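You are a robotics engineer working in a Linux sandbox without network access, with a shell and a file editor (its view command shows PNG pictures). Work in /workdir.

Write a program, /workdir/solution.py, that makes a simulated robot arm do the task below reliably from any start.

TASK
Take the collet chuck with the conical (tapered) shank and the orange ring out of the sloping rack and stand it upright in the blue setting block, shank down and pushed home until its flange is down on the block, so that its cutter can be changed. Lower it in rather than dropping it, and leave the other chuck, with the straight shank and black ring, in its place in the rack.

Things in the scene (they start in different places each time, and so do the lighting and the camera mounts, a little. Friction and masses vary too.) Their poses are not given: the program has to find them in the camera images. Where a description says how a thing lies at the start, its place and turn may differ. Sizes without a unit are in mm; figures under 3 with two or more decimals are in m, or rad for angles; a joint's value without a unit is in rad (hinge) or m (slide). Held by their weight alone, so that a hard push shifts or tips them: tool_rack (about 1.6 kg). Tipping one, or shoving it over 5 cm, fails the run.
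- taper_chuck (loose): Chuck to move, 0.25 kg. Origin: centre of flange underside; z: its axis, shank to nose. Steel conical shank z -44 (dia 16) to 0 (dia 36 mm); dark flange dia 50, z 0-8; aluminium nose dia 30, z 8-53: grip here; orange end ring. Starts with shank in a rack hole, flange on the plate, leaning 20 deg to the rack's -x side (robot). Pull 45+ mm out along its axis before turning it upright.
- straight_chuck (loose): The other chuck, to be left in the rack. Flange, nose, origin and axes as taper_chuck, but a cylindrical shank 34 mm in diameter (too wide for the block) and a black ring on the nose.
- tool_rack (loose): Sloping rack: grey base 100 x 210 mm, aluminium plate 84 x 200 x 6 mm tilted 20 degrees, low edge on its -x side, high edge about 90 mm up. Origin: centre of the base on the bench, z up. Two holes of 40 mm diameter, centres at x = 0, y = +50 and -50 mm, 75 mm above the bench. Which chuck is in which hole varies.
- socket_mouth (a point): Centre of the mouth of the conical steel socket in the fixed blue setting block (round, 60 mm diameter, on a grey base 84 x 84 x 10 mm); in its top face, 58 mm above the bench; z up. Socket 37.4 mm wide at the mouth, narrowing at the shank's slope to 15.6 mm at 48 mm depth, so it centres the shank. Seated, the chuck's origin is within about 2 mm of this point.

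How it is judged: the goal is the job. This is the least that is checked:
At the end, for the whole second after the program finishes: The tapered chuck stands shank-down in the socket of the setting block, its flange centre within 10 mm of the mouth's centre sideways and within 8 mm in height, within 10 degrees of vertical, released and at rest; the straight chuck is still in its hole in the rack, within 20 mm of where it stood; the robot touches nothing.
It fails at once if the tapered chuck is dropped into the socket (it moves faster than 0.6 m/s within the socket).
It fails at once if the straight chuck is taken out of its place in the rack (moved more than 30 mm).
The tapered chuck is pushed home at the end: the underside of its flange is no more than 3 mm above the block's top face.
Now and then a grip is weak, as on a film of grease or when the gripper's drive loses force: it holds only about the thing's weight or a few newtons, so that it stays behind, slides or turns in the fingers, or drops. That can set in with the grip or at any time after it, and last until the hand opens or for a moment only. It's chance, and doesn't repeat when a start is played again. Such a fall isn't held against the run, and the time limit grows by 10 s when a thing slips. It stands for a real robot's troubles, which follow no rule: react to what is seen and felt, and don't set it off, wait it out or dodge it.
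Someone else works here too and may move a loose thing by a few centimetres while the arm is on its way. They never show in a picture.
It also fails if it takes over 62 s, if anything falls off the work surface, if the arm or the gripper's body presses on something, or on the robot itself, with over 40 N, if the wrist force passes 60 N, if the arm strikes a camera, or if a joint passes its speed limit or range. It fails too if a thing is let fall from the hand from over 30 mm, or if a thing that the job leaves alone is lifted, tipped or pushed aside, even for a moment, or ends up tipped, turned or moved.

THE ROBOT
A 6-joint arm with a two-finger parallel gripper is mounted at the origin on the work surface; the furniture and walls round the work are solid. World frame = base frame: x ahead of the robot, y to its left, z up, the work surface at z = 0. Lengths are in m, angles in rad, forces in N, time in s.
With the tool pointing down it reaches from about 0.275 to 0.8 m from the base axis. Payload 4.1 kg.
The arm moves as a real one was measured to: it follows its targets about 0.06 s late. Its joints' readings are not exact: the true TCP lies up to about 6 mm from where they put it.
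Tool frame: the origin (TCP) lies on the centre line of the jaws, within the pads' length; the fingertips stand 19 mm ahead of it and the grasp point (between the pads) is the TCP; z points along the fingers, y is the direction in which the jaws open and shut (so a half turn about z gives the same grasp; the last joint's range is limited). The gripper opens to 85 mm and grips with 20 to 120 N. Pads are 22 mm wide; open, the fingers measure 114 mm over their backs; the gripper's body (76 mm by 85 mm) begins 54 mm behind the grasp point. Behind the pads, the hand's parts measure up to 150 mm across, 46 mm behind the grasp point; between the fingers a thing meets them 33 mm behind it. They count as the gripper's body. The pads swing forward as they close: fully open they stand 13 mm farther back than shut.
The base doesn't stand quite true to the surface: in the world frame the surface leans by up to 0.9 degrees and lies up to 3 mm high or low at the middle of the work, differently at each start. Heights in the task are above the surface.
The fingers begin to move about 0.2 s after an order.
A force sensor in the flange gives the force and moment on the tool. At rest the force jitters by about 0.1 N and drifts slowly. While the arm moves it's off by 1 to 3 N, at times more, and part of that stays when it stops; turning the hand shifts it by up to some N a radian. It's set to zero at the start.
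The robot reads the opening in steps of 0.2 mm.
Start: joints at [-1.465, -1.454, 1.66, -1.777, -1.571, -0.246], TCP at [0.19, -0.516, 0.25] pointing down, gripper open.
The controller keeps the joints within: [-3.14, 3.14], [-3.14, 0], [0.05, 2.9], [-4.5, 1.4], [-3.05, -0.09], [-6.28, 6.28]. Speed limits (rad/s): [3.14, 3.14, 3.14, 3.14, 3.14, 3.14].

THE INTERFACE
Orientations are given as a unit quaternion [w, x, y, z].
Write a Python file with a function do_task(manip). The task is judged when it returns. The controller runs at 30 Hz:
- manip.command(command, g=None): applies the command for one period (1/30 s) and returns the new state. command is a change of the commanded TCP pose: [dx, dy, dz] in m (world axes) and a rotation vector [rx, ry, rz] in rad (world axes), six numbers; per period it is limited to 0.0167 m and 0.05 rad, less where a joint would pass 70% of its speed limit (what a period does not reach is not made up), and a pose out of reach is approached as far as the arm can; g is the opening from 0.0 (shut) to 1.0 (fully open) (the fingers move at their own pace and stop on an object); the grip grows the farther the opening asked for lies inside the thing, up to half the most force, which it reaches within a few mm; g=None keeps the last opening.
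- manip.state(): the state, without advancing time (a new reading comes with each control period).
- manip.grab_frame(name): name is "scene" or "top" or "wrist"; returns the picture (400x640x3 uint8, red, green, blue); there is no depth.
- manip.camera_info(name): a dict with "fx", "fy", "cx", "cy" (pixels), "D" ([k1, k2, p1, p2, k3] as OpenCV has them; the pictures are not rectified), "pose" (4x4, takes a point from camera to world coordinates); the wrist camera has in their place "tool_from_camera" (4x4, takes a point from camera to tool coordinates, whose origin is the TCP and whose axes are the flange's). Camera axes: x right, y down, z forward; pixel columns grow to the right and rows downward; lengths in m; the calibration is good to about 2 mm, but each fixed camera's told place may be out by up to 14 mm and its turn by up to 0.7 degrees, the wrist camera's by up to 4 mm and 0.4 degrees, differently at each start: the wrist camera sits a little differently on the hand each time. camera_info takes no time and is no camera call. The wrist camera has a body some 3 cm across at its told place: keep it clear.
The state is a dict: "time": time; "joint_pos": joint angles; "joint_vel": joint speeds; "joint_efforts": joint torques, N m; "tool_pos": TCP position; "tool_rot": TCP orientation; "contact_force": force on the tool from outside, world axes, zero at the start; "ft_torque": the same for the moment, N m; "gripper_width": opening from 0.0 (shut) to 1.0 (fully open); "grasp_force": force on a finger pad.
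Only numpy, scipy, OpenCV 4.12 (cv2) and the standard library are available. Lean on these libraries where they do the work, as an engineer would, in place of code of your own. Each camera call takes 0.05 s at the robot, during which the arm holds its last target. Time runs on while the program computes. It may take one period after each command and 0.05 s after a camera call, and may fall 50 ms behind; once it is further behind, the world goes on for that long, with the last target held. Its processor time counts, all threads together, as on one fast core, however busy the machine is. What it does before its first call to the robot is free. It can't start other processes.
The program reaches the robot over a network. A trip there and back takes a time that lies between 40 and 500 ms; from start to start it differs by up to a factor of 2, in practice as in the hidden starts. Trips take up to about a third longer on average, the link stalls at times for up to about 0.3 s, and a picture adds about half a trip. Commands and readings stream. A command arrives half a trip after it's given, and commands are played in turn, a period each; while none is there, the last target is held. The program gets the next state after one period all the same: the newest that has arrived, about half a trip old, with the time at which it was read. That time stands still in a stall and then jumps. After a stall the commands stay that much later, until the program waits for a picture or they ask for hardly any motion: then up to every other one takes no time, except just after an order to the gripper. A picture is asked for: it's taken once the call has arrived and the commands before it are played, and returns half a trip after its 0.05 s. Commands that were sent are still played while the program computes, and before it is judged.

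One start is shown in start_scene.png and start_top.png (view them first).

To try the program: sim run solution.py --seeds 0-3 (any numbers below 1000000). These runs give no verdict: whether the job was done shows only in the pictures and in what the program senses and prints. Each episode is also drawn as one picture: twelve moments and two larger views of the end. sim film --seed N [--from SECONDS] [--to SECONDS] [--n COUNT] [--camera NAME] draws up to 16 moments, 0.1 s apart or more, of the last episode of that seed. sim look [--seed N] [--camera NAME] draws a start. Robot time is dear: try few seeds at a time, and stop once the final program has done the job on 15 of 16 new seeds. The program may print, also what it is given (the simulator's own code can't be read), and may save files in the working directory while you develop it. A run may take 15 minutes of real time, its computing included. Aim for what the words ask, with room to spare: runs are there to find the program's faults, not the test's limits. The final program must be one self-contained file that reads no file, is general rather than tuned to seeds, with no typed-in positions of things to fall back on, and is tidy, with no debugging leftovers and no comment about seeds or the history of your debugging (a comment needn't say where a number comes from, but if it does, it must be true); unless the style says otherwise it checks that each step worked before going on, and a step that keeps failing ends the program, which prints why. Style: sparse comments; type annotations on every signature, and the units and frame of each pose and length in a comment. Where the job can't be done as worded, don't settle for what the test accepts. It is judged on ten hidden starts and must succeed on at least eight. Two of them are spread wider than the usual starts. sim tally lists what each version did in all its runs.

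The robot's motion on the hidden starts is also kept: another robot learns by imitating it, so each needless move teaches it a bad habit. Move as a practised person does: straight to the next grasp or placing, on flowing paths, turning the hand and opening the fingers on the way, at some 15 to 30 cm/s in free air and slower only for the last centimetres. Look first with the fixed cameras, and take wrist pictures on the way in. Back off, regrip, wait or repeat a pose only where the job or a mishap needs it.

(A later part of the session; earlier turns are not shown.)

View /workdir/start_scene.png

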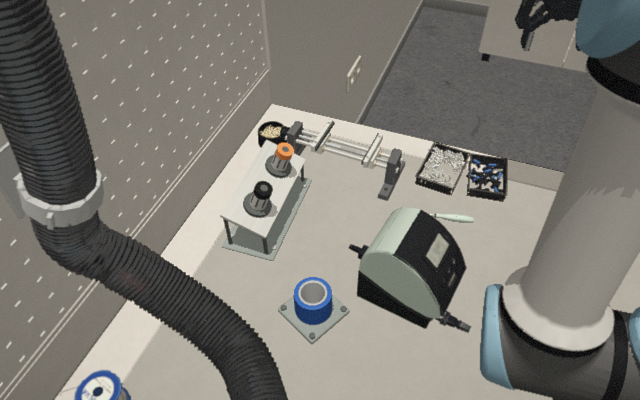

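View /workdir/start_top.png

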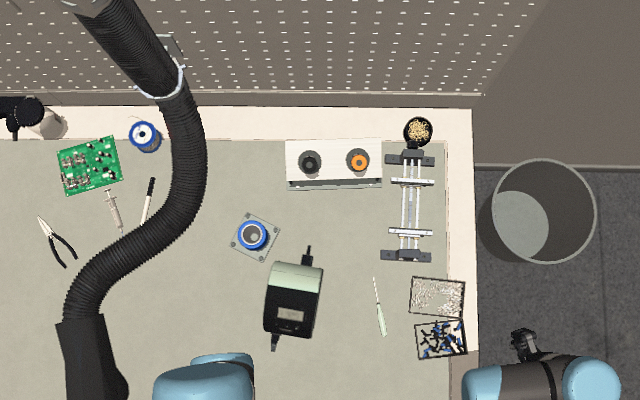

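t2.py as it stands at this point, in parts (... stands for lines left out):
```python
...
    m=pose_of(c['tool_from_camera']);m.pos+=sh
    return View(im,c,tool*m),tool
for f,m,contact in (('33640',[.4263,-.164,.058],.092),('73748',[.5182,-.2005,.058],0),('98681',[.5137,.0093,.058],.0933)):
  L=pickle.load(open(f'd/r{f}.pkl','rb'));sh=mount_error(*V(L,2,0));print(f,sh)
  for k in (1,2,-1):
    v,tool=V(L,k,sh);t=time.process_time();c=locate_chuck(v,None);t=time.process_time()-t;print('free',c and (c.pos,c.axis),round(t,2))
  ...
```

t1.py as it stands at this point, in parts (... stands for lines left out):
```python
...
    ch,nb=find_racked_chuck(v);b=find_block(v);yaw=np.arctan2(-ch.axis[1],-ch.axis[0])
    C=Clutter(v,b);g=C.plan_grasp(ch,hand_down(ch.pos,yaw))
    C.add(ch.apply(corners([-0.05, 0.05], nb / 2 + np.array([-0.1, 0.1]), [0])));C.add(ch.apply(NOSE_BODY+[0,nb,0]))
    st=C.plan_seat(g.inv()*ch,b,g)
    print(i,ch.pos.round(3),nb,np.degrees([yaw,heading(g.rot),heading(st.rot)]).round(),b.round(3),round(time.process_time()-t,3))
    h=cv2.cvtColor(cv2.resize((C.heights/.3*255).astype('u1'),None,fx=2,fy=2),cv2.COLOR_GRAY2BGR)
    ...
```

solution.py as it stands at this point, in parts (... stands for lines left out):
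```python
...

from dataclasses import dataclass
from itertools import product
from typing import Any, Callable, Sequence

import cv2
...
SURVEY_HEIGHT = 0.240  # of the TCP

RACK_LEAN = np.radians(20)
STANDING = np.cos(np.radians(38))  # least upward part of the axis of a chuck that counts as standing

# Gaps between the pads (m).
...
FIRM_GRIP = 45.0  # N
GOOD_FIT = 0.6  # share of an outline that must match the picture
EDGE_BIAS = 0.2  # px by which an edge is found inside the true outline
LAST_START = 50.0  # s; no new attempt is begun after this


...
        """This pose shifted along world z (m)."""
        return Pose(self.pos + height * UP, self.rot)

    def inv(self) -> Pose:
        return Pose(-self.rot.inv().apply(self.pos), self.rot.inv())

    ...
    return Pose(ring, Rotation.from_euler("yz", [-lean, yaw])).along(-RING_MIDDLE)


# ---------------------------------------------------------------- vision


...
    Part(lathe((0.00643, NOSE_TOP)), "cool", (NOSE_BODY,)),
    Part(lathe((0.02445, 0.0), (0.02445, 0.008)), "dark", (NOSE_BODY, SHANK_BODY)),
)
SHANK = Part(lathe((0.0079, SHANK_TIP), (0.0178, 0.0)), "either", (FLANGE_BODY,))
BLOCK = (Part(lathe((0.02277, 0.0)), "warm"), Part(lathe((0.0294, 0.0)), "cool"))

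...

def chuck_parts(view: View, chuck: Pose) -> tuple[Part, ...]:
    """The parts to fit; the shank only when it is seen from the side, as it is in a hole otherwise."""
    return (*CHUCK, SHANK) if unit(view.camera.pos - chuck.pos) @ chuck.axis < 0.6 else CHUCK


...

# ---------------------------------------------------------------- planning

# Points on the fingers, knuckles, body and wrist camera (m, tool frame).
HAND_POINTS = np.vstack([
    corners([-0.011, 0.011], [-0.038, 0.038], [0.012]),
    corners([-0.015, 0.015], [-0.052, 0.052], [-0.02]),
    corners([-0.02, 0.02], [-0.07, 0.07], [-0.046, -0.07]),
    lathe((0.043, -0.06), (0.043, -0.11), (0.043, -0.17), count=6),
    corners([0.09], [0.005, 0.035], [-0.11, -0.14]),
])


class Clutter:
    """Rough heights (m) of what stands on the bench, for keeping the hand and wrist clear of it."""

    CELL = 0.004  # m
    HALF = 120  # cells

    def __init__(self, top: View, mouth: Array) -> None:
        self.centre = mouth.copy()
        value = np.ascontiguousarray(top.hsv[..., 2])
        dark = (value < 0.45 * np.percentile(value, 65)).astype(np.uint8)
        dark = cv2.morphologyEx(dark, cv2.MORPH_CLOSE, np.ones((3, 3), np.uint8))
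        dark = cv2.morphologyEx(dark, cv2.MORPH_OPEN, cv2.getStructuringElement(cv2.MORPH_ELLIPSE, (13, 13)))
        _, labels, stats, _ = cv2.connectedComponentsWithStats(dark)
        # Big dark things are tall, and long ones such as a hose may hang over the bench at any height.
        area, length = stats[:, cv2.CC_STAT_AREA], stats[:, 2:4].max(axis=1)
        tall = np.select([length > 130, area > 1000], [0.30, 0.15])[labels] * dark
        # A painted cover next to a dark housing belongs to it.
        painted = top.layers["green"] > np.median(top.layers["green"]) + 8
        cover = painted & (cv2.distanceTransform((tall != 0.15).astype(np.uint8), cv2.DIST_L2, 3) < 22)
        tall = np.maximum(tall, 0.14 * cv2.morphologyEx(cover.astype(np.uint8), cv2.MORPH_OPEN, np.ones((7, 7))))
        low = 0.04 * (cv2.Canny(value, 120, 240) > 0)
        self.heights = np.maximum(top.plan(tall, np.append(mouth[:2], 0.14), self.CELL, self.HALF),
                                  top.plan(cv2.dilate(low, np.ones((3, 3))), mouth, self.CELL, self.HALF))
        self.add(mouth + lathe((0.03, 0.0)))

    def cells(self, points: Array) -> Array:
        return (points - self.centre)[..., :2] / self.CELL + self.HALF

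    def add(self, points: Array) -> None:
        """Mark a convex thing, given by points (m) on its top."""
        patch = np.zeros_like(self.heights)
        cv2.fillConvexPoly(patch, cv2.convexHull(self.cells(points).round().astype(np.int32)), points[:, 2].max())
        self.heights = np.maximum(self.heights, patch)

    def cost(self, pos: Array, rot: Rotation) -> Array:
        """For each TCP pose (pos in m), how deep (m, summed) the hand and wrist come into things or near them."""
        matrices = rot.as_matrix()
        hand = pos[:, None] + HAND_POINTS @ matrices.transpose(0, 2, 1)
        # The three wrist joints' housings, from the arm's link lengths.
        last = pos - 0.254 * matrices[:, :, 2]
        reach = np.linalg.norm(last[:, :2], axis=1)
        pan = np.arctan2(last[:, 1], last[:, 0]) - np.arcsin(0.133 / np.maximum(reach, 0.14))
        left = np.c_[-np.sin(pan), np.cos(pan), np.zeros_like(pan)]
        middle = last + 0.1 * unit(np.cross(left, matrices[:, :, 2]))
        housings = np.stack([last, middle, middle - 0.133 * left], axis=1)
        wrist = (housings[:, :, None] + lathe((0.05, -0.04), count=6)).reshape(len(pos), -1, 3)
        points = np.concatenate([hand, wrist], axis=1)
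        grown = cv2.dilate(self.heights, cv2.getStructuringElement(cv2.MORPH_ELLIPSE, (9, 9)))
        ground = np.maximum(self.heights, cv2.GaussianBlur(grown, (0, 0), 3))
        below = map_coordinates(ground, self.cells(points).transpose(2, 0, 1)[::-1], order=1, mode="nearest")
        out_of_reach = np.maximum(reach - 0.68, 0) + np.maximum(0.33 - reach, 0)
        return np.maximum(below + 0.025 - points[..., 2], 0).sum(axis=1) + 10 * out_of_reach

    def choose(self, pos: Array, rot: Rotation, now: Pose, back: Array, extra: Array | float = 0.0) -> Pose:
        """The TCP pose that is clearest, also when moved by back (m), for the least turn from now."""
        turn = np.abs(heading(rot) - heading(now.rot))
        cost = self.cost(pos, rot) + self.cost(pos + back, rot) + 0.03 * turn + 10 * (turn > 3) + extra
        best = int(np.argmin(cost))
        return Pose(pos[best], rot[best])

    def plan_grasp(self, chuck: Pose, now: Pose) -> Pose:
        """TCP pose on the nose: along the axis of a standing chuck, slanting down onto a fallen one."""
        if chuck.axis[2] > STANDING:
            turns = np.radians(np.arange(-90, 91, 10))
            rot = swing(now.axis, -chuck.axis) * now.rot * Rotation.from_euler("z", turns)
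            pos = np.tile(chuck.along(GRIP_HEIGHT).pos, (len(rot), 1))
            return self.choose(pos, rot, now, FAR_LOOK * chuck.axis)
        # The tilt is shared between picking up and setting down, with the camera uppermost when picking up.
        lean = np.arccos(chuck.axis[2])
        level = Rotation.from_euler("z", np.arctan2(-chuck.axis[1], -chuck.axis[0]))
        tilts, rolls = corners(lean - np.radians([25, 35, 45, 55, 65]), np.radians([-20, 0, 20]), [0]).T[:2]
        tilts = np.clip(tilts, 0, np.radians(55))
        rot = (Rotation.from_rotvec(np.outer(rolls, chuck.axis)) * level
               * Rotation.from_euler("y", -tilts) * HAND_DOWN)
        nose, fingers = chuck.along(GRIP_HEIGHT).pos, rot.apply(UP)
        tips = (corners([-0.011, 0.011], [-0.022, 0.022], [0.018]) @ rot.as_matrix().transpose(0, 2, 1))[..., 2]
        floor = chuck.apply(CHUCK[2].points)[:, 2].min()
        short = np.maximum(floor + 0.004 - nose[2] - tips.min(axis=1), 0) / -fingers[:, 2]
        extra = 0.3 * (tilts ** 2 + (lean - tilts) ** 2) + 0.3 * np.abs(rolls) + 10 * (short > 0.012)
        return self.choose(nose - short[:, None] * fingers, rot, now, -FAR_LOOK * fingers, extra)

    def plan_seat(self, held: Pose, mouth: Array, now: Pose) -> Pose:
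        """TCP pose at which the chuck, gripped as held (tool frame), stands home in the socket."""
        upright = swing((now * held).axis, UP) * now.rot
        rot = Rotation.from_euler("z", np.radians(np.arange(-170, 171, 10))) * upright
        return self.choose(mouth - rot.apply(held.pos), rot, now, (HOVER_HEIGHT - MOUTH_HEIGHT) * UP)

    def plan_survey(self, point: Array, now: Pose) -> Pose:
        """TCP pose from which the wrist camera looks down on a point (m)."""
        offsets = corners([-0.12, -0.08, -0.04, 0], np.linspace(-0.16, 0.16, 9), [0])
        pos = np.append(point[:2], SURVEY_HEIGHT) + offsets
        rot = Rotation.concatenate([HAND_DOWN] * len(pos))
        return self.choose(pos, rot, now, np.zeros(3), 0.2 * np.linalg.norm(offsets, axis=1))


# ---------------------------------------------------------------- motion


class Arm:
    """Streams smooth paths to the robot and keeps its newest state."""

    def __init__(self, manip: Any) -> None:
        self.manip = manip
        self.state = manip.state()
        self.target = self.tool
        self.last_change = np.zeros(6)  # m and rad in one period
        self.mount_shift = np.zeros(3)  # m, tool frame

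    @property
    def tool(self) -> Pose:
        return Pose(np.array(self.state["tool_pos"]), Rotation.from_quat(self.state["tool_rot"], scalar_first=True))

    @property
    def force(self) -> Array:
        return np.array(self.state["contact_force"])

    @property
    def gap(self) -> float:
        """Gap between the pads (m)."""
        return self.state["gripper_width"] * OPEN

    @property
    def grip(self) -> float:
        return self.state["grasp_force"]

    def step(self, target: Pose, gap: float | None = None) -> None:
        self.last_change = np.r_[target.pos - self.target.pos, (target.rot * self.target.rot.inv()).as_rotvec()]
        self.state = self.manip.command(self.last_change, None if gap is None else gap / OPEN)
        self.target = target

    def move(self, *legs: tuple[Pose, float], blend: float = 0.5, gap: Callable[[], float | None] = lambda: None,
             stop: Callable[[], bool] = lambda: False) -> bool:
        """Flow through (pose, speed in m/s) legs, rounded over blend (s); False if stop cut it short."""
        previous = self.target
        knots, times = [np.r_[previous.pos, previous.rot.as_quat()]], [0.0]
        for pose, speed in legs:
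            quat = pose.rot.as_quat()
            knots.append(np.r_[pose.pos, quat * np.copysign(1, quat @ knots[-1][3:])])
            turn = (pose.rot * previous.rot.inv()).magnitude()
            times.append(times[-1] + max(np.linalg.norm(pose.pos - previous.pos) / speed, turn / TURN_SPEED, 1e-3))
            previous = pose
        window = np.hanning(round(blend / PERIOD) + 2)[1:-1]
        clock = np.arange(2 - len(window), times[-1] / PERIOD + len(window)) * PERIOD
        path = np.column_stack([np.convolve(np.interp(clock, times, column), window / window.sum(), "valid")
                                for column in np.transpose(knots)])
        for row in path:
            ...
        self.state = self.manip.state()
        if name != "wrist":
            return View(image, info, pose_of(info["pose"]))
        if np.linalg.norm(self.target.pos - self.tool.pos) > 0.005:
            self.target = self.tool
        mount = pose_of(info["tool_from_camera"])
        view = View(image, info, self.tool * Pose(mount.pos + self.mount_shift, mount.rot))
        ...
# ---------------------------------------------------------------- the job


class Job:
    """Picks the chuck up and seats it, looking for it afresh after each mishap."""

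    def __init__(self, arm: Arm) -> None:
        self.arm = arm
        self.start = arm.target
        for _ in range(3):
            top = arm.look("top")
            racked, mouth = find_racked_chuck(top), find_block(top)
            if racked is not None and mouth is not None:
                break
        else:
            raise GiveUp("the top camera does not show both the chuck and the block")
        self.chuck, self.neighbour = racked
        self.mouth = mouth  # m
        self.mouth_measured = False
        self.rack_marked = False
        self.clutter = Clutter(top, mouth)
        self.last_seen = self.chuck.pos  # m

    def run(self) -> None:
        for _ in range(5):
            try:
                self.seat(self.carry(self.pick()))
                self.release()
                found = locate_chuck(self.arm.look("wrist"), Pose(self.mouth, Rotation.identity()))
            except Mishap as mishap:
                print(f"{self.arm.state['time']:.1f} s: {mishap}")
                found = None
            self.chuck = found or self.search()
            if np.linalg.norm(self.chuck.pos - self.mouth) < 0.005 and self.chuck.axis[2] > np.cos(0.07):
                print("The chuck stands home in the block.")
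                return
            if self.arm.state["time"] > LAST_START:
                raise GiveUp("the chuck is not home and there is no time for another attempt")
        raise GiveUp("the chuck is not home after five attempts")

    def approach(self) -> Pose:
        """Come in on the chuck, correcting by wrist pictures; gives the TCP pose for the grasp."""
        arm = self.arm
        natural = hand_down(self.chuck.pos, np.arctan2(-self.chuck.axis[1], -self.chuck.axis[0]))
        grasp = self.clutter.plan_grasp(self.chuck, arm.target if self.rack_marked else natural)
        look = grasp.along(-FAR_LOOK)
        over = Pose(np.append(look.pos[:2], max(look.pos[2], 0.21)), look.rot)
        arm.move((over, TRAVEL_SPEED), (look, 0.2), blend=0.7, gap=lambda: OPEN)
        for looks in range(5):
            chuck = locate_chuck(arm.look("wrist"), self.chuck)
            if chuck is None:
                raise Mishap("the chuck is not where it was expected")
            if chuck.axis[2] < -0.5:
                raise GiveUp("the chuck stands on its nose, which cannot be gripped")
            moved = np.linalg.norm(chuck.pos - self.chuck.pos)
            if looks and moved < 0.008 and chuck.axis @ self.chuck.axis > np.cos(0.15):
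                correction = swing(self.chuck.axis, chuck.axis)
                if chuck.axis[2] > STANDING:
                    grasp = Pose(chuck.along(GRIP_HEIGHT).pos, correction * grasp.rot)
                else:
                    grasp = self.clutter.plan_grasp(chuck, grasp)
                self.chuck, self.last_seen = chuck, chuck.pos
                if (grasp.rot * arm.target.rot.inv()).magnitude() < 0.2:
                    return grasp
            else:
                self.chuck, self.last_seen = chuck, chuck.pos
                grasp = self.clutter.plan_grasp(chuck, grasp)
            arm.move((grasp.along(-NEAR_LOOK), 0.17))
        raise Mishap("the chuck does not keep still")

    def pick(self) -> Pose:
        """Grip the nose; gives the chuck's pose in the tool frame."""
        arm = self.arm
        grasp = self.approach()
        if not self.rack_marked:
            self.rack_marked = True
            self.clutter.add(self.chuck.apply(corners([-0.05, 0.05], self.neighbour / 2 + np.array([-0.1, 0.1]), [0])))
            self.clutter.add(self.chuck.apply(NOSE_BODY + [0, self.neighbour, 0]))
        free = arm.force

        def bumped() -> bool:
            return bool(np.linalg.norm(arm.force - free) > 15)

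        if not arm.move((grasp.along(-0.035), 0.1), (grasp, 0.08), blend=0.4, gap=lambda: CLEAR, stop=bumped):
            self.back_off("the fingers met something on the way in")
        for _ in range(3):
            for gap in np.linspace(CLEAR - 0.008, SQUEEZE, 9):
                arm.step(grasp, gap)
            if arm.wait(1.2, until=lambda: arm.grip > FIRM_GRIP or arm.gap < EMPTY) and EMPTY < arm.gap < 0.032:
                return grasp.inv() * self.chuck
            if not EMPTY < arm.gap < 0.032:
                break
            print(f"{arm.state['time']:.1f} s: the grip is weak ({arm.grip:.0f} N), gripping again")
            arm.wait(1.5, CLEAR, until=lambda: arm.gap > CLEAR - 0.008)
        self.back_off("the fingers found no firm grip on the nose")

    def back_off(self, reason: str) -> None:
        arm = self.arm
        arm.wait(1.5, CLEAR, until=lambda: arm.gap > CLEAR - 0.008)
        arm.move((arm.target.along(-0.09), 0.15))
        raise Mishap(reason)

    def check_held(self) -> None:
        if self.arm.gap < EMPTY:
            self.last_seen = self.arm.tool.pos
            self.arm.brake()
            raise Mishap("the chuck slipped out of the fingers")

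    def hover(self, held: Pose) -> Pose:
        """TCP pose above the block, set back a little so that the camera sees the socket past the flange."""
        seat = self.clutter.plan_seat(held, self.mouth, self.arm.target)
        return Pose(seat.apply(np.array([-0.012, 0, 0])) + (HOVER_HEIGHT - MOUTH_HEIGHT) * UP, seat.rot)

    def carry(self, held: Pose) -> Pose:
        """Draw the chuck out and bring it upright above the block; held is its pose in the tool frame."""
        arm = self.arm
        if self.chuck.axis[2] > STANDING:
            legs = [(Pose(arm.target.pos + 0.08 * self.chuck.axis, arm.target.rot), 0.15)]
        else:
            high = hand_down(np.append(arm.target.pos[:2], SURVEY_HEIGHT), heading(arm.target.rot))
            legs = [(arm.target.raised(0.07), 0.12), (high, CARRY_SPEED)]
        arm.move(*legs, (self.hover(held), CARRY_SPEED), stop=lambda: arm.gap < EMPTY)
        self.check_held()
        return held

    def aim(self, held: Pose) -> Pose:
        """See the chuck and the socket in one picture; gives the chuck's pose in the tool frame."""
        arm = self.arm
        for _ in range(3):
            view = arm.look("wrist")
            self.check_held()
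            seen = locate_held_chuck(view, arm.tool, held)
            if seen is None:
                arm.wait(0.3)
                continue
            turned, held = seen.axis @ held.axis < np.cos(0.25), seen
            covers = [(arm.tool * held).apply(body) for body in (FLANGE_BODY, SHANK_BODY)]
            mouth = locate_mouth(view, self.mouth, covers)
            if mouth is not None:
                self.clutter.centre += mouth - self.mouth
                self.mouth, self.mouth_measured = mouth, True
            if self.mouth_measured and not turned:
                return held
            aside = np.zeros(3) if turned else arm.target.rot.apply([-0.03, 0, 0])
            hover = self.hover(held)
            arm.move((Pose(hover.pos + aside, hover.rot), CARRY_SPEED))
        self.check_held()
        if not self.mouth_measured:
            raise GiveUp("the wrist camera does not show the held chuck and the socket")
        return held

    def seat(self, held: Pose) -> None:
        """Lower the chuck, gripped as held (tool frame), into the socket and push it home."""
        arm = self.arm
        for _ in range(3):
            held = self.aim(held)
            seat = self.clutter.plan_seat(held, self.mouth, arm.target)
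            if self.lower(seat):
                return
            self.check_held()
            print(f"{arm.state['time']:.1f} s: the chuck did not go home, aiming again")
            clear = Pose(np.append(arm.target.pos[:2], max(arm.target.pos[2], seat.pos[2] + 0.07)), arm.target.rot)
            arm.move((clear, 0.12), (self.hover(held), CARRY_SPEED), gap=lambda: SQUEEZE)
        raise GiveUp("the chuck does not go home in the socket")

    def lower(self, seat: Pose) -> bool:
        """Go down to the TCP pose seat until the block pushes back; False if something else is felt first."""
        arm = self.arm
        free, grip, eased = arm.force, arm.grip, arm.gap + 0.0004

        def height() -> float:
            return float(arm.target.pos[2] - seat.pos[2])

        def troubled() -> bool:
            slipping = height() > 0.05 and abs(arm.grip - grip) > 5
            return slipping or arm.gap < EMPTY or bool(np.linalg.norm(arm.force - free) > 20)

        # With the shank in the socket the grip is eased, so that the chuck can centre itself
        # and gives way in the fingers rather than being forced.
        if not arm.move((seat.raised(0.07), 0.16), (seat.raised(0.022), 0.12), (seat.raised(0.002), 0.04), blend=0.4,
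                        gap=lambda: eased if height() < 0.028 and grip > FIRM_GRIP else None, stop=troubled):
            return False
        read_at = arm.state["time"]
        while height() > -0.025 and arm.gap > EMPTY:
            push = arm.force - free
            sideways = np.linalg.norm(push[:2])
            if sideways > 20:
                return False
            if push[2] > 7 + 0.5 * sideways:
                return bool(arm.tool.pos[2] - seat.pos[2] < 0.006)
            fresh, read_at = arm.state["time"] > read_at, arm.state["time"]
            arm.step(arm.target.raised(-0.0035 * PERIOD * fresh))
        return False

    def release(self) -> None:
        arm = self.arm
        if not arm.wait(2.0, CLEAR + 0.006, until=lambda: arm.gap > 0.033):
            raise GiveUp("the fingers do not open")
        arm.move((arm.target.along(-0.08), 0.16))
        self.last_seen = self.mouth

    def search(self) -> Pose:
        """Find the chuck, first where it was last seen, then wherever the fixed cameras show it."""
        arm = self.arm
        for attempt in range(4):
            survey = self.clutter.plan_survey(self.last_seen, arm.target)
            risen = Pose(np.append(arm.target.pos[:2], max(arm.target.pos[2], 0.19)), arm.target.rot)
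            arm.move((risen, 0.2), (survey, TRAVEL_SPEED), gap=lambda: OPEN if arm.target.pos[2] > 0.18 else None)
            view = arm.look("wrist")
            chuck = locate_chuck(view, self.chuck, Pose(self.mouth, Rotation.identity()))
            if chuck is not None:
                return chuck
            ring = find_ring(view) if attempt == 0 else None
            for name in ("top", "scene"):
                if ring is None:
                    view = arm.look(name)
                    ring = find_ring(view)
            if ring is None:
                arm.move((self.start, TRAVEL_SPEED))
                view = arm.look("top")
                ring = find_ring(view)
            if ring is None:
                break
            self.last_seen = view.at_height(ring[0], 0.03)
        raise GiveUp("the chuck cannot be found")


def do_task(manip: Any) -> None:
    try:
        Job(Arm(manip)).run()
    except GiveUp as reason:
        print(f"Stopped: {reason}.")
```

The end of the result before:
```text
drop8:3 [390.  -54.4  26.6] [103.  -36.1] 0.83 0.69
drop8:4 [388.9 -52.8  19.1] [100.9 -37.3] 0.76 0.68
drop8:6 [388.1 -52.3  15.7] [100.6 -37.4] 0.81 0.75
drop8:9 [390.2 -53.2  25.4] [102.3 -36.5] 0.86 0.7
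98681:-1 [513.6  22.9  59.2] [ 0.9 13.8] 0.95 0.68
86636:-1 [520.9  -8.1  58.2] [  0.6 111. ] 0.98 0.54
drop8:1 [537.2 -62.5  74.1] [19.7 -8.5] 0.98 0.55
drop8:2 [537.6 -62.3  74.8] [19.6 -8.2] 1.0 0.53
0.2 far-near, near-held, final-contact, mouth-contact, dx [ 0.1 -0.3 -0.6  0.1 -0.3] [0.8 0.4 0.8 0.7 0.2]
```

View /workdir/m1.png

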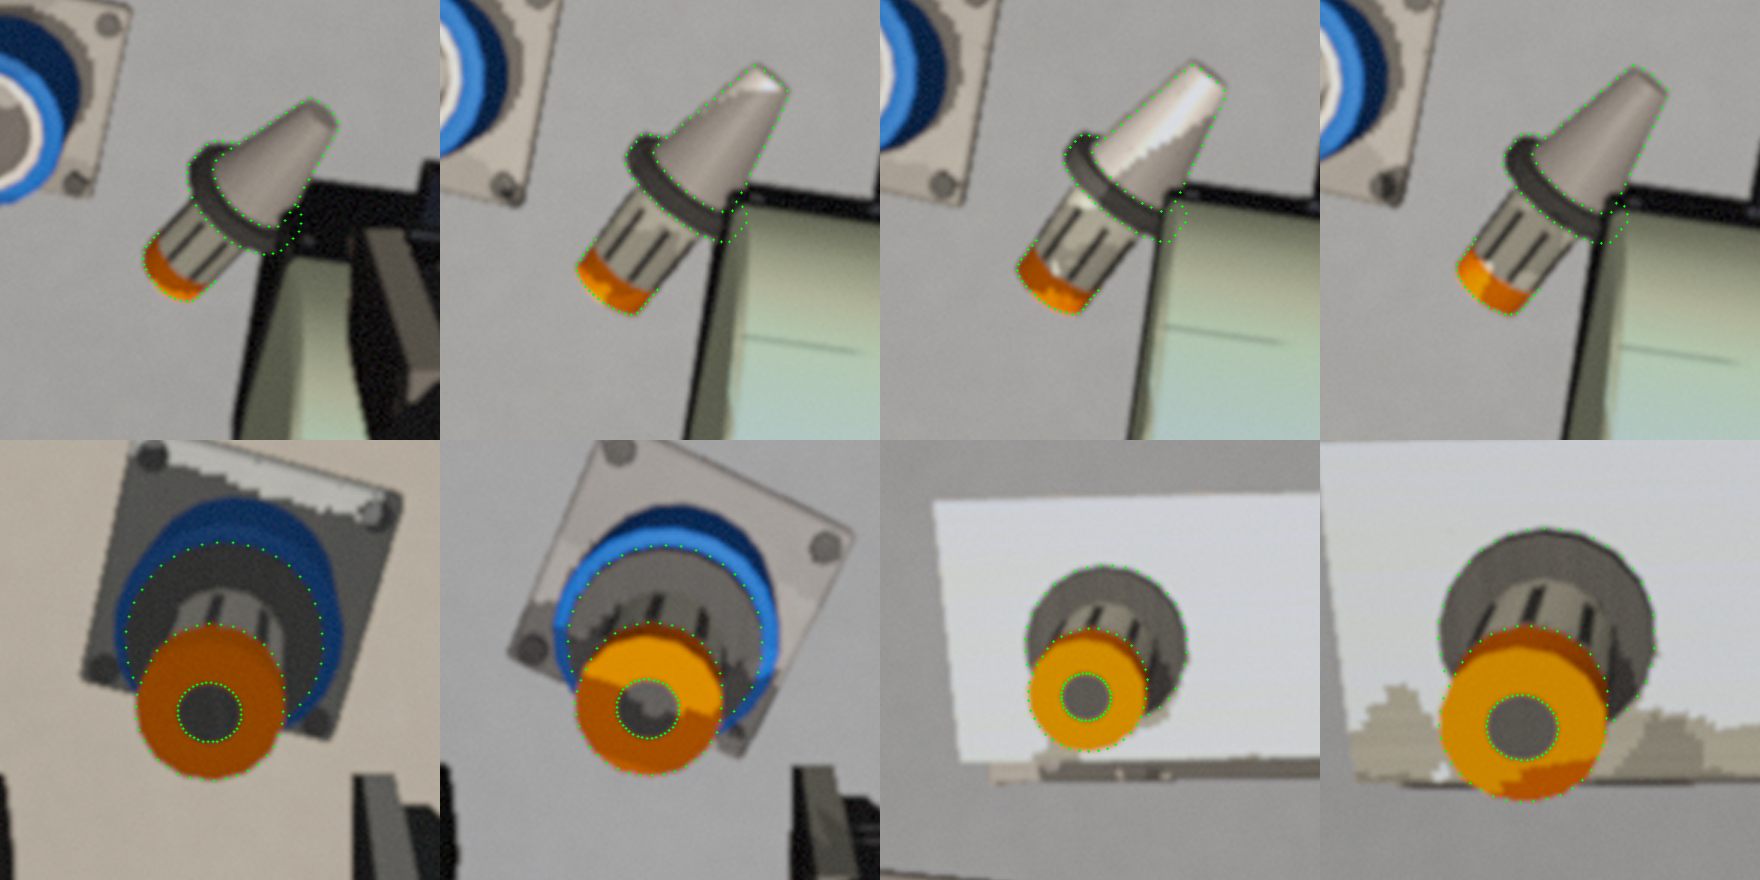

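```bash
cd /workdir; python3 - <<'E'
s=open('solution.py').read()
def rep(a,b,n=1):
    global s
    assert s.count(a)>=1,a
    s=s.replace(a,b)
i=s.index("# Points on the fingers, knuckles");j=s.index("# ---------------------------------------------------------------- motion")
s=s[:i]+'''# Points on the fingers, knuckles, body and wrist camera (m, tool frame).
HAND_POINTS = np.vstack([
    corners([-0.011, 0.011], [-0.033, 0.033], [0.012]),
    corners([-0.014, 0.014], [-0.048, 0.048], [-0.02]),
    corners([-0.018, 0.018], [-0.068, 0.068], [-0.046, -0.07]),
    lathe(*[(0.043, z) for z in (-0.06, -0.095, -0.13, -0.165, -0.2)], count=8),
    corners([0.09], [0.005, 0.035], [-0.11, -0.14]),
])
HOUSING_POINTS = lathe((0.06, -0.01), (0.04, -0.055), count=6)  # m, about a wrist joint's middle


def arm_points(pos: Array, rot: Rotation) -> tuple[Array, Array]:
    """For each TCP pose (pos in m): points (m) on the hand and wrist, and the wrist's distance (m) from the base."""
    matrices = rot.as_matrix()
    hand = pos[:, None] + HAND_POINTS @ matrices.transpose(0, 2, 1)
    last = pos - 0.254 * matrices[:, :, 2]
    reach = np.linalg.norm(last[:, :2], axis=1)
    pan = np.arctan2(last[:, 1], last[:, 0]) - np.arcsin(0.133 / np.maximum(reach, 0.14))
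    left = np.c_[-np.sin(pan), np.cos(pan), np.zeros_like(pan)]
    middle = last + 0.1 * unit(np.cross(left, matrices[:, :, 2]))
    joints = np.stack([last, middle, middle - 0.133 * left], axis=1)
    wrist = (joints[:, :, None] + HOUSING_POINTS).reshape(len(pos), -1, 3)
    return np.concatenate([hand, wrist], axis=1), reach


def slanted(turn: Array, tilt: Array) -> Rotation:
    """Hand orientations leaning by tilt (rad) from vertical, camera uppermost, the fingers heading along turn (rad)."""
    return Rotation.from_euler("yz", np.column_stack(np.broadcast_arrays(-tilt, turn))) * HAND_DOWN


def off_the_bench(pos: Array, rot: Rotation, floor: float) -> Array:
    """How far (m) each TCP pose must draw back along the fingers for their tips to clear the level floor (m)."""
    matrices = rot.as_matrix()
    tips = corners([-0.011, 0.011], [-0.024, 0.024], [0.018]) @ matrices[:, 2].T
    return np.maximum(floor + 0.004 - pos[:, 2] - tips.min(axis=0), 0) / -matrices[:, 2, 2]


class Clutter:
    """Rough heights (m) of what stands on the bench, and hand poses that keep clear of it."""

    CELL = 0.004  # m
    HALF = 120  # cells

    def __init__(self, top: View, mouth: Array) -> None:
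        value = np.ascontiguousarray(top.hsv[..., 2])
        dark = (value < 0.45 * np.percentile(value, 65)).astype(np.uint8)
        dark = cv2.morphologyEx(dark, cv2.MORPH_CLOSE, np.ones((3, 3), np.uint8))
        dark = cv2.morphologyEx(dark, cv2.MORPH_OPEN, cv2.getStructuringElement(cv2.MORPH_ELLIPSE, (13, 13)))
        _, labels, stats, _ = cv2.connectedComponentsWithStats(dark)
        # Big dark things are tall, and long ones such as a hose may hang over the bench at any height.
        area, length = stats[:, cv2.CC_STAT_AREA], stats[:, 2:4].max(axis=1)
        tall = np.select([length > 130, area > 1000], [0.30, 0.15])[labels] * dark
        # A painted cover next to a dark housing belongs to it.
        painted = top.layers["green"] > np.median(top.layers["green"]) + 8
        cover = painted & (cv2.distanceTransform((tall != 0.15).astype(np.uint8), cv2.DIST_L2, 3) < 22)
        tall = np.maximum(tall, 0.14 * cv2.morphologyEx(cover.astype(np.uint8), cv2.MORPH_OPEN, np.ones((7, 7))))
        self.tall = top.plan(tall, np.append(mouth[:2], 0.14), self.CELL, self.HALF)
        # Any other sharp edge may be a low thing.
        self.low = top.plan(0.06 * (cv2.dilate(cv2.Canny(value, 120, 240), np.ones((3, 3))) > 0),
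                            mouth, self.CELL, self.HALF)
        self.update(mouth, [])

    def update(self, mouth: Array, things: Sequence[Array]) -> None:
        """Centre the map on the socket mouth (m) and mark convex things, given by points (m) on their tops."""
        self.mouth, self.things = mouth, things
        solid = self.tall
        for points in [mouth + lathe((0.03, 0.0)), *things]:
            polygon = cv2.convexHull(self.cells(points).round().astype(np.int32))
            solid = np.maximum(solid, cv2.fillConvexPoly(np.zeros_like(solid), polygon, points[:, 2].max()))
        self.solid = cv2.dilate(solid, np.ones((3, 3)))
        grown = cv2.dilate(np.maximum(solid, self.low), cv2.getStructuringElement(cv2.MORPH_ELLIPSE, (9, 9)))
        self.soft = np.maximum(solid, cv2.GaussianBlur(grown, (0, 0), 3))

    def cells(self, points: Array) -> Array:
        return (points - self.mouth)[..., :2] / self.CELL + self.HALF

    def height(self, heights: Array, points: Array) -> Array:
        return map_coordinates(heights, np.moveaxis(self.cells(points), -1, 0)[::-1], order=0, mode="nearest")

    def cost(self, pos: Array, rot: Rotation, *backs: Array) -> Array:
        """How near the arm comes to things at each TCP pose, and moved by each of backs (m); BLOCKED if it hits one."""
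        total = np.zeros(len(pos))
        for back in (0, *backs):
            points, reach = arm_points(pos + back, rot)
            total += np.maximum(self.height(self.soft, points) + 0.025 - points[..., 2], 0).sum(axis=1)
            total += 10 * (np.maximum(reach - 0.68, 0) + np.maximum(0.33 - reach, 0))
            solid = self.height(self.solid, points)
            hits = ((solid > 0.02) & (points[..., 2] < solid - 0.005)).any(axis=1)
            total += BLOCKED * (hits | (reach < 0.24) | (reach > 0.72))
        return total

    @staticmethod
    def choose(pos: Array, rot: Rotation, cost: Array, now: Pose) -> tuple[Pose, bool]:
        """The cheapest TCP pose, counting the turn from now, and whether it is clear."""
        turn = np.abs(heading(rot) - heading(now.rot))
        best = int(np.argmin(cost + 0.03 * turn + BLOCKED / 2 * (turn > np.pi)))
        return Pose(pos[best], rot[best]), bool(cost[best] < BLOCKED)

    def plan_grasp(self, chuck: Pose, now: Pose) -> Pose:
        """TCP pose on the nose: along the axis of a standing chuck, slanting down onto a fallen one."""
        nose = chuck.along(GRIP_HEIGHT).pos
        if chuck.axis[2] > STANDING:
            rot = swing(now.axis, -chuck.axis) * now.rot * Rotation.from_euler("z", np.radians(np.arange(-90, 91, 10)))
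            pos = np.tile(nose, (len(rot), 1))
            return self.choose(pos, rot, self.cost(pos, rot, FAR_LOOK * chuck.axis), now)[0]
        tilts, rolls = np.radians(corners([-15, 0, 10, 20, 30, 42, 50], [-20, -10, 0, 10, 20], [0])).T[:2]
        rot = Rotation.from_rotvec(np.outer(rolls, chuck.axis)) * slanted(lean_direction(chuck), tilts)
        fingers = rot.apply(UP)
        short = off_the_bench(np.tile(nose, (len(rot), 1)), rot, chuck.apply(FLANGE.points)[:, 2].min())
        pos = nose - short[:, None] * fingers
        # The slant is best shared between picking up and standing up, so that one grip serves for both.
        slants = np.arccos(chuck.axis[2]) - tilts
        cost = (self.cost(pos, rot, -NEAR_LOOK * fingers, -FAR_LOOK * fingers) + BLOCKED * (short > 0.012)
                + tilts ** 2 + slants ** 2 + np.abs(rolls) + 2 * (slants > MAX_SLANT))
        grasp, clear = self.choose(pos, rot, cost, now)
        if not clear:
            raise GiveUp("the fallen chuck lies where the hand cannot reach it")
        return grasp

    def plan_seat(self, held: Pose, now: Pose) -> tuple[Pose, bool]:
        """TCP pose at which the chuck, gripped as held (tool frame), is home in the socket, and whether it is clear."""
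        upright = swing((now * held).axis, UP) * now.rot
        rot = Rotation.from_euler("z", np.radians(np.arange(-180, 180, 10))) * upright
        pos = self.mouth - rot.apply(held.pos)
        return self.choose(pos, rot, self.cost(pos, rot, (HOVER_HEIGHT - MOUTH_HEIGHT) * UP), now)

    def plan_set_down(self, held: Pose, now: Pose) -> Pose:
        """TCP pose that lays the chuck, gripped as held (tool frame), where a slanted hand has room to take it."""
        steps = np.arange(-0.24, 0.25, 0.03)
        x, y, turns = corners(steps, steps, np.radians(np.arange(-150, 151, 30))).T
        bench = self.mouth[2] - MOUTH_HEIGHT
        origins = np.c_[self.mouth[:2] + np.c_[x, y], np.full(len(x), bench + 0.029)]
        axes = Rotation.from_euler("z", turns).apply([-np.sin(FALLEN_LEAN), 0, np.cos(FALLEN_LEAN)])
        rot = slanted(turns, FALLEN_LEAN - np.arccos(-held.axis[2]))
        pos = origins - rot.apply(held.pos)
        pos[:, 2] += off_the_bench(pos, rot, bench)
        regrip = slanted(turns, FALLEN_LEAN / 2)
        room = self.height(self.soft, origins[:, None] + lathe((0.025, 0.0), (0.055, 0.0), count=8)).sum(axis=1)
        cost = (self.cost(pos, rot) + self.cost(origins + GRIP_HEIGHT * axes, regrip, -FAR_LOOK * regrip.apply(UP))
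                + 2 * room + np.linalg.norm(pos - now.pos, axis=1))
        pose, clear = self.choose(pos, rot, cost, now)
        if not clear:
            raise GiveUp("there is no room to lay the chuck down for a better grip")
        return pose

    def plan_survey(self, point: Array, now: Pose) -> Pose:
        """TCP pose from which the wrist camera looks down on a point (m)."""
        offsets = corners([-0.12, -0.08, -0.04, 0], np.linspace(-0.16, 0.16, 9), [0])
        pos = np.append(point[:2], SURVEY_HEIGHT) + offsets
        rot = Rotation.concatenate([HAND_DOWN] * len(pos))
        return self.choose(pos, rot, self.cost(pos, rot) + 0.2 * np.linalg.norm(offsets, axis=1), now)[0]


'''+s[j:]
rep('''STANDING = np''','''FALLEN_LEAN = np.radians(101)  # resting on its flange and its nose
MAX_SLANT = np.radians(62)  # between the fingers and the chuck's axis, for seating it
STANDING = np''')
rep("LAST_START =","BLOCKED = 100.0  # cost of a pose that collides\nLAST_START =")
rep('''# ---------------------------------------------------------------- vision''','''def lean_direction(chuck: Pose) -> float:
    """Direction (rad about world z) that the chuck leans away from."""
    return float(np.arctan2(-chuck.axis[1], -chuck.axis[0]))


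# ---------------------------------------------------------------- vision''')
i=s.index("CHUCK = (\n");j=s.index("SHANK = Part")
s=s[:i]+'''RING = Part(lathe((0.01495, 0.0405), (0.01495, NOSE_TOP)), "warm", (NECK_BODY, FLANGE_BODY))
BORE = Part(lathe((0.00643, NOSE_TOP)), "cool", (NOSE_BODY,))
FLANGE = Part(lathe((0.02445, 0.0), (0.02445, 0.008)), "dark", (NOSE_BODY, SHANK_BODY))
'''+s[j:]
rep('''    return (*CHUCK, SHANK) if unit(view.camera.pos - chuck.pos) @ chuck.axis < 0.6 else CHUCK''','''    side_on = unit(view.camera.pos - chuck.pos) @ chuck.axis < 0.6
    return (RING, BORE, FLANGE, SHANK) if side_on else (RING, BORE, FLANGE)''')
rep('''        if np.linalg.norm(self.target.pos - self.tool.pos) > 0.005:
''','''        lag = self.target.inv() * self.tool
        if np.linalg.norm(lag.pos) > 0.005 or lag.rot.magnitude() > 0.02:
''')
i=s.index("class Job:");j=s.index("def do_task")
s=s[:i]+'''class Job:
    """Picks the chuck up and seats it, looking for it afresh after each mishap."""

    def __init__(self, arm: Arm) -> None:
        self.arm = arm
        self.start = arm.target
        for _ in range(3):
            top = arm.look("top")
            racked, mouth = find_racked_chuck(top), find_block(top)
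            if racked is not None and mouth is not None:
                break
        else:
            raise GiveUp("the top camera does not show both the chuck and the block")
        self.chuck, self.neighbour = racked
        self.last_seen = self.chuck.pos  # m
        self.clutter = Clutter(top, mouth)
        self.mouth_measured = False

    @property
    def home(self) -> Pose:
        """The chuck's pose when it is seated."""
        return Pose(self.clutter.mouth, Rotation.identity())

    def report(self, message: object) -> None:
        print(f"{self.arm.state['time']:.1f} s: {message}")

    def run(self) -> None:
        for _ in range(6):
            try:
                held = self.pick()
                self.carry(held)
                self.seat(held)
                self.release()
                found = locate_chuck(self.arm.look("wrist"), self.home)
            except Mishap as mishap:
                self.report(mishap)
                found = None
            self.chuck = found or self.search()
            error = self.chuck.pos - self.home.pos
            if np.linalg.norm(error) < 0.007 and error[2] < 0.003 and self.chuck.axis[2] > np.cos(0.07):
                self.report("the chuck stands home in the block")
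                return
            if self.arm.state["time"] > LAST_START:
                raise GiveUp("the chuck is not home and there is no time for another attempt")
        raise GiveUp("the chuck is not home after six attempts")

    def approach(self) -> Pose:
        """Come in on the chuck until two wrist pictures agree on it; gives the TCP pose for the grasp."""
        arm, clutter = self.arm, self.clutter
        natural = arm.target if clutter.things else hand_down(self.chuck.pos, lean_direction(self.chuck))
        grasp = clutter.plan_grasp(self.chuck, natural)
        look = grasp.along(-FAR_LOOK)
        arm.move((look.at_least(0.21), TRAVEL_SPEED), (look, 0.2), blend=0.7, gap=lambda: OPEN)
        for near in (False, True, True, True, True):
            before, chuck = self.chuck, locate_chuck(arm.look("wrist"), self.chuck)
            if chuck is None:
                raise Mishap("the chuck is not where it was expected")
            if chuck.axis[2] < -0.5:
                raise GiveUp("the chuck stands on its nose, which cannot be gripped")
            self.chuck, self.last_seen = chuck, chuck.pos
            agreed = near and np.linalg.norm(chuck.pos - before.pos) < 0.009 and chuck.axis @ before.axis > np.cos(0.15)
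            if agreed:
                correction = Pose(chuck.pos, swing(before.axis, chuck.axis)) * Pose(-before.pos, Rotation.identity())
                return correction * grasp
            grasp = clutter.plan_grasp(chuck, grasp)
            arm.move((grasp.along(-NEAR_LOOK), 0.17))
        raise Mishap("the chuck does not keep still")

    def pick(self) -> Pose:
        """Grip the nose; gives the chuck's pose in the tool frame."""
        arm = self.arm
        grasp = self.approach()
        if not self.clutter.things:
            plate = corners([-0.045, 0.045], self.neighbour / 2 + np.array([-0.1, 0.1]), [0])
            self.clutter.update(self.home.pos, [self.chuck.apply(plate),
                                                self.chuck.apply(NOSE_BODY + [0, self.neighbour, 0])])
        free = arm.force

        def bumped() -> bool:
            return bool(np.linalg.norm(arm.force - free) > 15)

        speed = 0.08 if self.chuck.axis[2] > STANDING else 0.04
        if not arm.move((grasp.along(-0.035), 0.1), (grasp, speed), blend=0.4, gap=lambda: CLEAR, stop=bumped):
            self.back_off("the fingers met something on the way in")
        for _ in range(3):
            for gap in np.linspace(CLEAR - 0.008, SQUEEZE, 9):
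                arm.step(grasp, gap)
            arm.wait(1.2, until=lambda: arm.grip > FIRM_GRIP or arm.gap < EMPTY)
            if not EMPTY < arm.gap < 0.032:
                break
            if arm.grip > FIRM_GRIP:
                return grasp.inv() * self.chuck
            self.report(f"the grip is weak ({arm.grip:.0f} N), gripping again")
            self.let_go()
        self.back_off("the fingers found no firm grip on the nose")

    def let_go(self) -> None:
        if not self.arm.wait(2.0, CLEAR, until=lambda: self.arm.gap > 0.033 and self.arm.grip < 1):
            raise GiveUp("the fingers do not come free")

    def back_off(self, reason: str) -> NoReturn:
        self.arm.move((self.arm.target.along(-0.09), 0.15), gap=lambda: CLEAR + 0.01)
        raise Mishap(reason)

    def check_held(self) -> None:
        if self.arm.gap < EMPTY:
            self.last_seen = self.arm.tool.pos
            self.arm.brake()
            raise Mishap("the chuck slipped out of the fingers")

    def move_held(self, *legs: tuple[Pose, float]) -> None:
        self.arm.move(*legs, stop=lambda: self.arm.gap < EMPTY)
        self.check_held()

    def hover(self, held: Pose, set_back: float = 0.012) -> Pose:
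        """TCP pose above the block, set back (m) so that the camera sees the socket past the flange."""
        seat = self.clutter.plan_seat(held, self.arm.target)[0]
        return Pose(seat.apply(np.array([-set_back, 0, 0])), seat.rot).raised(HOVER_HEIGHT - MOUTH_HEIGHT)

    def carry(self, held: Pose) -> None:
        """Draw the chuck, gripped as held (tool frame), out and bring it upright above the block."""
        now = self.arm.target
        if self.chuck.axis[2] > STANDING:
            self.move_held((Pose(now.pos + 0.08 * self.chuck.axis, now.rot), 0.15), (self.hover(held), CARRY_SPEED))
            return
        high = hand_down(now.at_least(SURVEY_HEIGHT).pos, heading(now.rot))
        lift = [(now.raised(0.07), 0.12), (high, CARRY_SPEED)]
        if -held.axis[2] > np.cos(MAX_SLANT) and self.clutter.plan_seat(held, now)[1]:
            self.move_held(*lift, (self.hover(held), CARRY_SPEED))
            return
        down = self.clutter.plan_set_down(held, now)
        self.move_held(*lift, (down.at_least(0.21), CARRY_SPEED), (down.raised(0.03), 0.18), (down, 0.03))
        self.let_go()
        self.last_seen = down.pos
        raise Mishap("the grip did not suit the socket, so the chuck is laid down for another")

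    def measure_mouth(self, view: View, covers: Sequence[Array]) -> None:
        mouth = locate_mouth(view, self.home.pos, covers)
        if mouth is not None:
            self.clutter.update(mouth, self.clutter.things)
            self.mouth_measured = True

    def aim(self, held: Pose) -> Pose:
        """See the chuck and the socket in one picture; gives the chuck's pose in the tool frame."""
        arm = self.arm
        for set_back in (0.04, 0.06, 0.012):
            view = arm.look("wrist")
            self.check_held()
            seen = locate_held_chuck(view, arm.tool, held)
            if seen is not None:
                turned, held = seen.axis @ held.axis < np.cos(0.25), seen
                self.measure_mouth(view, [(arm.tool * held).apply(body) for body in (FLANGE_BODY, SHANK_BODY)])
                if self.mouth_measured and not turned:
                    return held
            self.move_held((self.hover(held, set_back), CARRY_SPEED))
        raise GiveUp("the wrist camera does not show the held chuck and the socket")

    def seat(self, held: Pose) -> None:
        """Lower the chuck, gripped as held (tool frame), into the socket and push it home."""
        arm = self.arm
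        for _ in range(3):
            held = self.aim(held)
            seat = self.clutter.plan_seat(held, arm.target)[0]
            if self.lower(seat):
                return
            self.check_held()
            self.report("the chuck did not go home, aiming again")
            arm.wait(PERIOD, SQUEEZE)
            self.move_held((arm.target.at_least(seat.pos[2] + 0.07), 0.12), (self.hover(held), CARRY_SPEED))
        raise GiveUp("the chuck does not go home in the socket")

    def lower(self, seat: Pose) -> bool:
        """Go down to the TCP pose seat until the block pushes back; False if something else is felt first."""
        arm = self.arm
        free, grip, eased = arm.force, arm.grip, arm.gap + 0.0006

        def height() -> float:
            return float(arm.target.pos[2] - seat.pos[2])

        def troubled() -> bool:
            slipping = height() > 0.05 and abs(arm.grip - grip) > 5
            return slipping or arm.gap < EMPTY or bool(np.linalg.norm(arm.force - free) > 20)

        # With the shank in the socket the grip is eased, so that the chuck can centre itself
        # and gives way in the fingers rather than being forced.
        if not arm.move((seat.raised(0.07), 0.16), (seat.raised(0.022), 0.12), (seat.raised(0.0015), 0.04), blend=0.4,
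                        gap=lambda: eased if height() < 0.028 and grip > FIRM_GRIP else None, stop=troubled):
            return False
        read_at = arm.state["time"]
        while height() > -0.025 and arm.gap > EMPTY:
            push = arm.force - free
            sideways = np.linalg.norm(push[:2])
            if sideways > 20:
                return False
            if push[2] > 7 + 0.5 * sideways:
                return bool(arm.tool.pos[2] - seat.pos[2] < 0.006)
            fresh, read_at = arm.state["time"] > read_at, arm.state["time"]
            arm.step(arm.target.raised(-0.0035 * PERIOD * fresh))
        return False

    def release(self) -> None:
        self.let_go()
        self.arm.move((self.arm.target.raised(0.08), 0.16))
        self.last_seen = self.home.pos

    def search(self) -> Pose:
        """Find the chuck, first where it was last seen, then wherever the fixed cameras show it."""
        arm = self.arm
        for _ in range(4):
            survey = self.clutter.plan_survey(self.last_seen, arm.target)
            arm.move((arm.target.at_least(0.19), 0.2), (survey, TRAVEL_SPEED),
                     gap=lambda: OPEN if arm.target.pos[2] > 0.15 else None)
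            view = arm.look("wrist")
            if not self.mouth_measured:
                self.measure_mouth(view, [])
            chuck = locate_chuck(view, self.chuck, self.home)
            if chuck is not None:
                return chuck
            self.last_seen = self.spot_ring(view)
        raise GiveUp("the chuck's pose cannot be made out")

    def spot_ring(self, view: View) -> Array:
        """Rough place (m) of the ring in this view or the fixed cameras', with the arm out of the way if need be."""
        for name in ("top", "scene"):
            if find_ring(view) is None:
                view = self.arm.look(name)
        if find_ring(view) is None:
            self.arm.move((self.start, TRAVEL_SPEED))
            view = self.arm.look("top")
        ring = find_ring(view)
        if ring is None:
            raise GiveUp("no camera shows the chuck")
        return view.at_height(ring[0], 0.03)


'''+s[j:]
rep('''    def inv(self)''','''    def at_least(self, height: float) -> Pose:
        """This pose, raised to world z = height (m) if it is lower."""
        return self.raised(max(height - self.pos[2], 0))

    def inv(self)''')
rep("Callable, Sequence","Callable, NoReturn, Sequence")
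open('solution.py','w').write(s)
E
cat > t5.py <<'E'
from solution import *
import pickle,time,sys
np.set_printoptions(precision=3,suppress=True)
# which fallen poses have a clear grasp, and where would they be laid down
out=[]
for f in ('drop8','33640','98681','62297'):
    L=pickle.load(open(f'd/r{f}.pkl','rb'));n,im,c,s,_=L['pics'][0];v=View(im,c,pose_of(c['pose']))
    ch,nb=find_racked_chuck(v);b=find_block(v);C=Clutter(v,b)
    C.update(b,[ch.apply(corners([-.045,.045],nb/2+np.array([-.1,.1]),[0])),ch.apply(NOSE_BODY+[0,nb,0])])
    now=hand_down(np.array([.5,-.1,.24]),0);rng=np.random.default_rng(0);R={'direct':0,'relay':0,'none':0}
    h=cv2.cvtColor(cv2.resize((np.maximum(C.solid,C.low*.5)/.3*255).astype('u1'),None,fx=3,fy=3),cv2.COLOR_GRAY2BGR)
    for k in range(150):
        p=(ch.pos+b)/2+rng.normal(0,.07,3);p[2]=.016;q=chuck_at(p,FALLEN_LEAN,rng.uniform(-3.14,3.14))
        if C.height(C.solid,q.apply(np.vstack([FLANGE_BODY,NOSE_BODY,SHANK_BODY]))).max()>0: continue
        try:
            g=C.plan_grasp(q,now);held=g.inv()*q
            r='direct' if -held.axis[2]>np.cos(MAX_SLANT) and C.plan_seat(held,g)[1] else 'relay'
            if r=='relay': last=held,g
        except GiveUp: r='none'
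        R[r]+=1;u=(C.cells(q.apply(np.array([[0,0,-.044],[0,0,.053]])))*3).astype(int)
        cv2.arrowedLine(h,u[0],u[1],{'direct':(0,255,0),'relay':(0,255,255),'none':(0,0,255)}[r])
    t=time.process_time();d=C.plan_set_down(*last);q=d*last[0];t=time.process_time()-t
    g=C.plan_grasp(q,now);held=g.inv()*q;st,ok=C.plan_seat(held,g)
    print(R,t,q.pos,q.axis,np.degrees(np.arccos(-held.axis[2])),ok)
    for p,col in((g,(255,255,0)),(st,(255,0,255))):
        for u in C.cells(arm_points(p.pos[None],Rotation.concatenate([p.rot]))[0][0]): cv2.circle(h,tuple((u*3).astype(int)),1,col,-1)
    out.append(np.ascontiguousarray(h[::-1,::-1].transpose(1,0,2))[100:660,60:700])
cv2.imwrite('m1.png',np.vstack([np.hstack(out[:2]),np.hstack(out[2:])]))
E
python3 t5.py; sed -i 's/C.add(ch.apply(corners.*$/C.update(b,[ch.apply(corners([-.045,.045],nb\/2+np.array([-.1,.1]),[0])),ch.apply(NOSE_BODY+[0,nb,0])])/; s/C.plan_seat(g.inv()\*ch,b,g)/C.plan_seat(g.inv()*ch,g)[0]/; s/C.heights/C.solid/; s/m1.png/m2.png/' t1.py; python3 t1.py | sed 's/\[ *0\.[^]]*\]//g' | awk '{printf "%s; ", $0}'
```

View /workdir/m1.png

```text
{'direct': 0, 'relay': 5, 'none': 13} 0.20370681700000004 [0.251 0.091 0.029] [ 0.85  -0.491 -0.191] 58.99999999999998 True
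{'direct': 1, 'relay': 16, 'none': 6} 0.20099719800000004 [ 0.185 -0.194  0.029] [ 0.491 -0.85  -0.191] 58.99999999999998 True
{'direct': 4, 'relay': 16, 'none': 12} 0.16398778800000002 [ 0.484 -0.17   0.029] [-0.491 -0.85  -0.191] 50.99999999999999 True
{'direct': 0, 'relay': 7, 'none': 10} 0.18839435899999968 [0.276 0.083 0.029] [ 0.85  -0.491 -0.191] 59.00000000000001 True
1  0.1 [-2. -2. 28.]  0.2; 3  0.1 [26. 26. 26.]  0.186; 5  0.1 [14. 14. 14.]  0.123; 7  0.1 [  14.   14. -106.]  0.123; 9  0.1 [-10. -10. -10.]  0.119; 11  -0.1 [-20. -20. -60.]  0.123; 15  -0.1 [-12. -12. -22.]  0.124; 17  0.1 [12. 12. 12.]  0.133; 19  -0.1 [ -8.  -8. -98.]  0.122; 21  -0.1 [  20.   20. -100.]  0.136; 23  0.1 [  4.   4. -96.]  0.124; 25  -0.1 [-20. -20. -20.]  0.125; 27  0.1 [ -6.  -6. -76.]  0.123; 29  0.1 [2. 2. 2.]  0.123; 31  -0.1 [20. 20. 20.]  0.14; 33  -0.1 [-2. -2. -2.]  0.152; 35  0.1 [-6. -6. -6.]  0.146; 37  -0.1 [-2. -2.  8.]  0.126; 39  -0.1 [-6. -6. -6.]  0.128; 41  -0.1 [-4. -4. -4.]  0.125; 43  -0.1 [-8. -8. -8.]  0.121; 45  -0.1 [-0.  0. 20.]  0.124; 47  -0.1 [8. 8. 8.]  0.118; 49  0.1 [-8. -8. -8.]  0.118;
```

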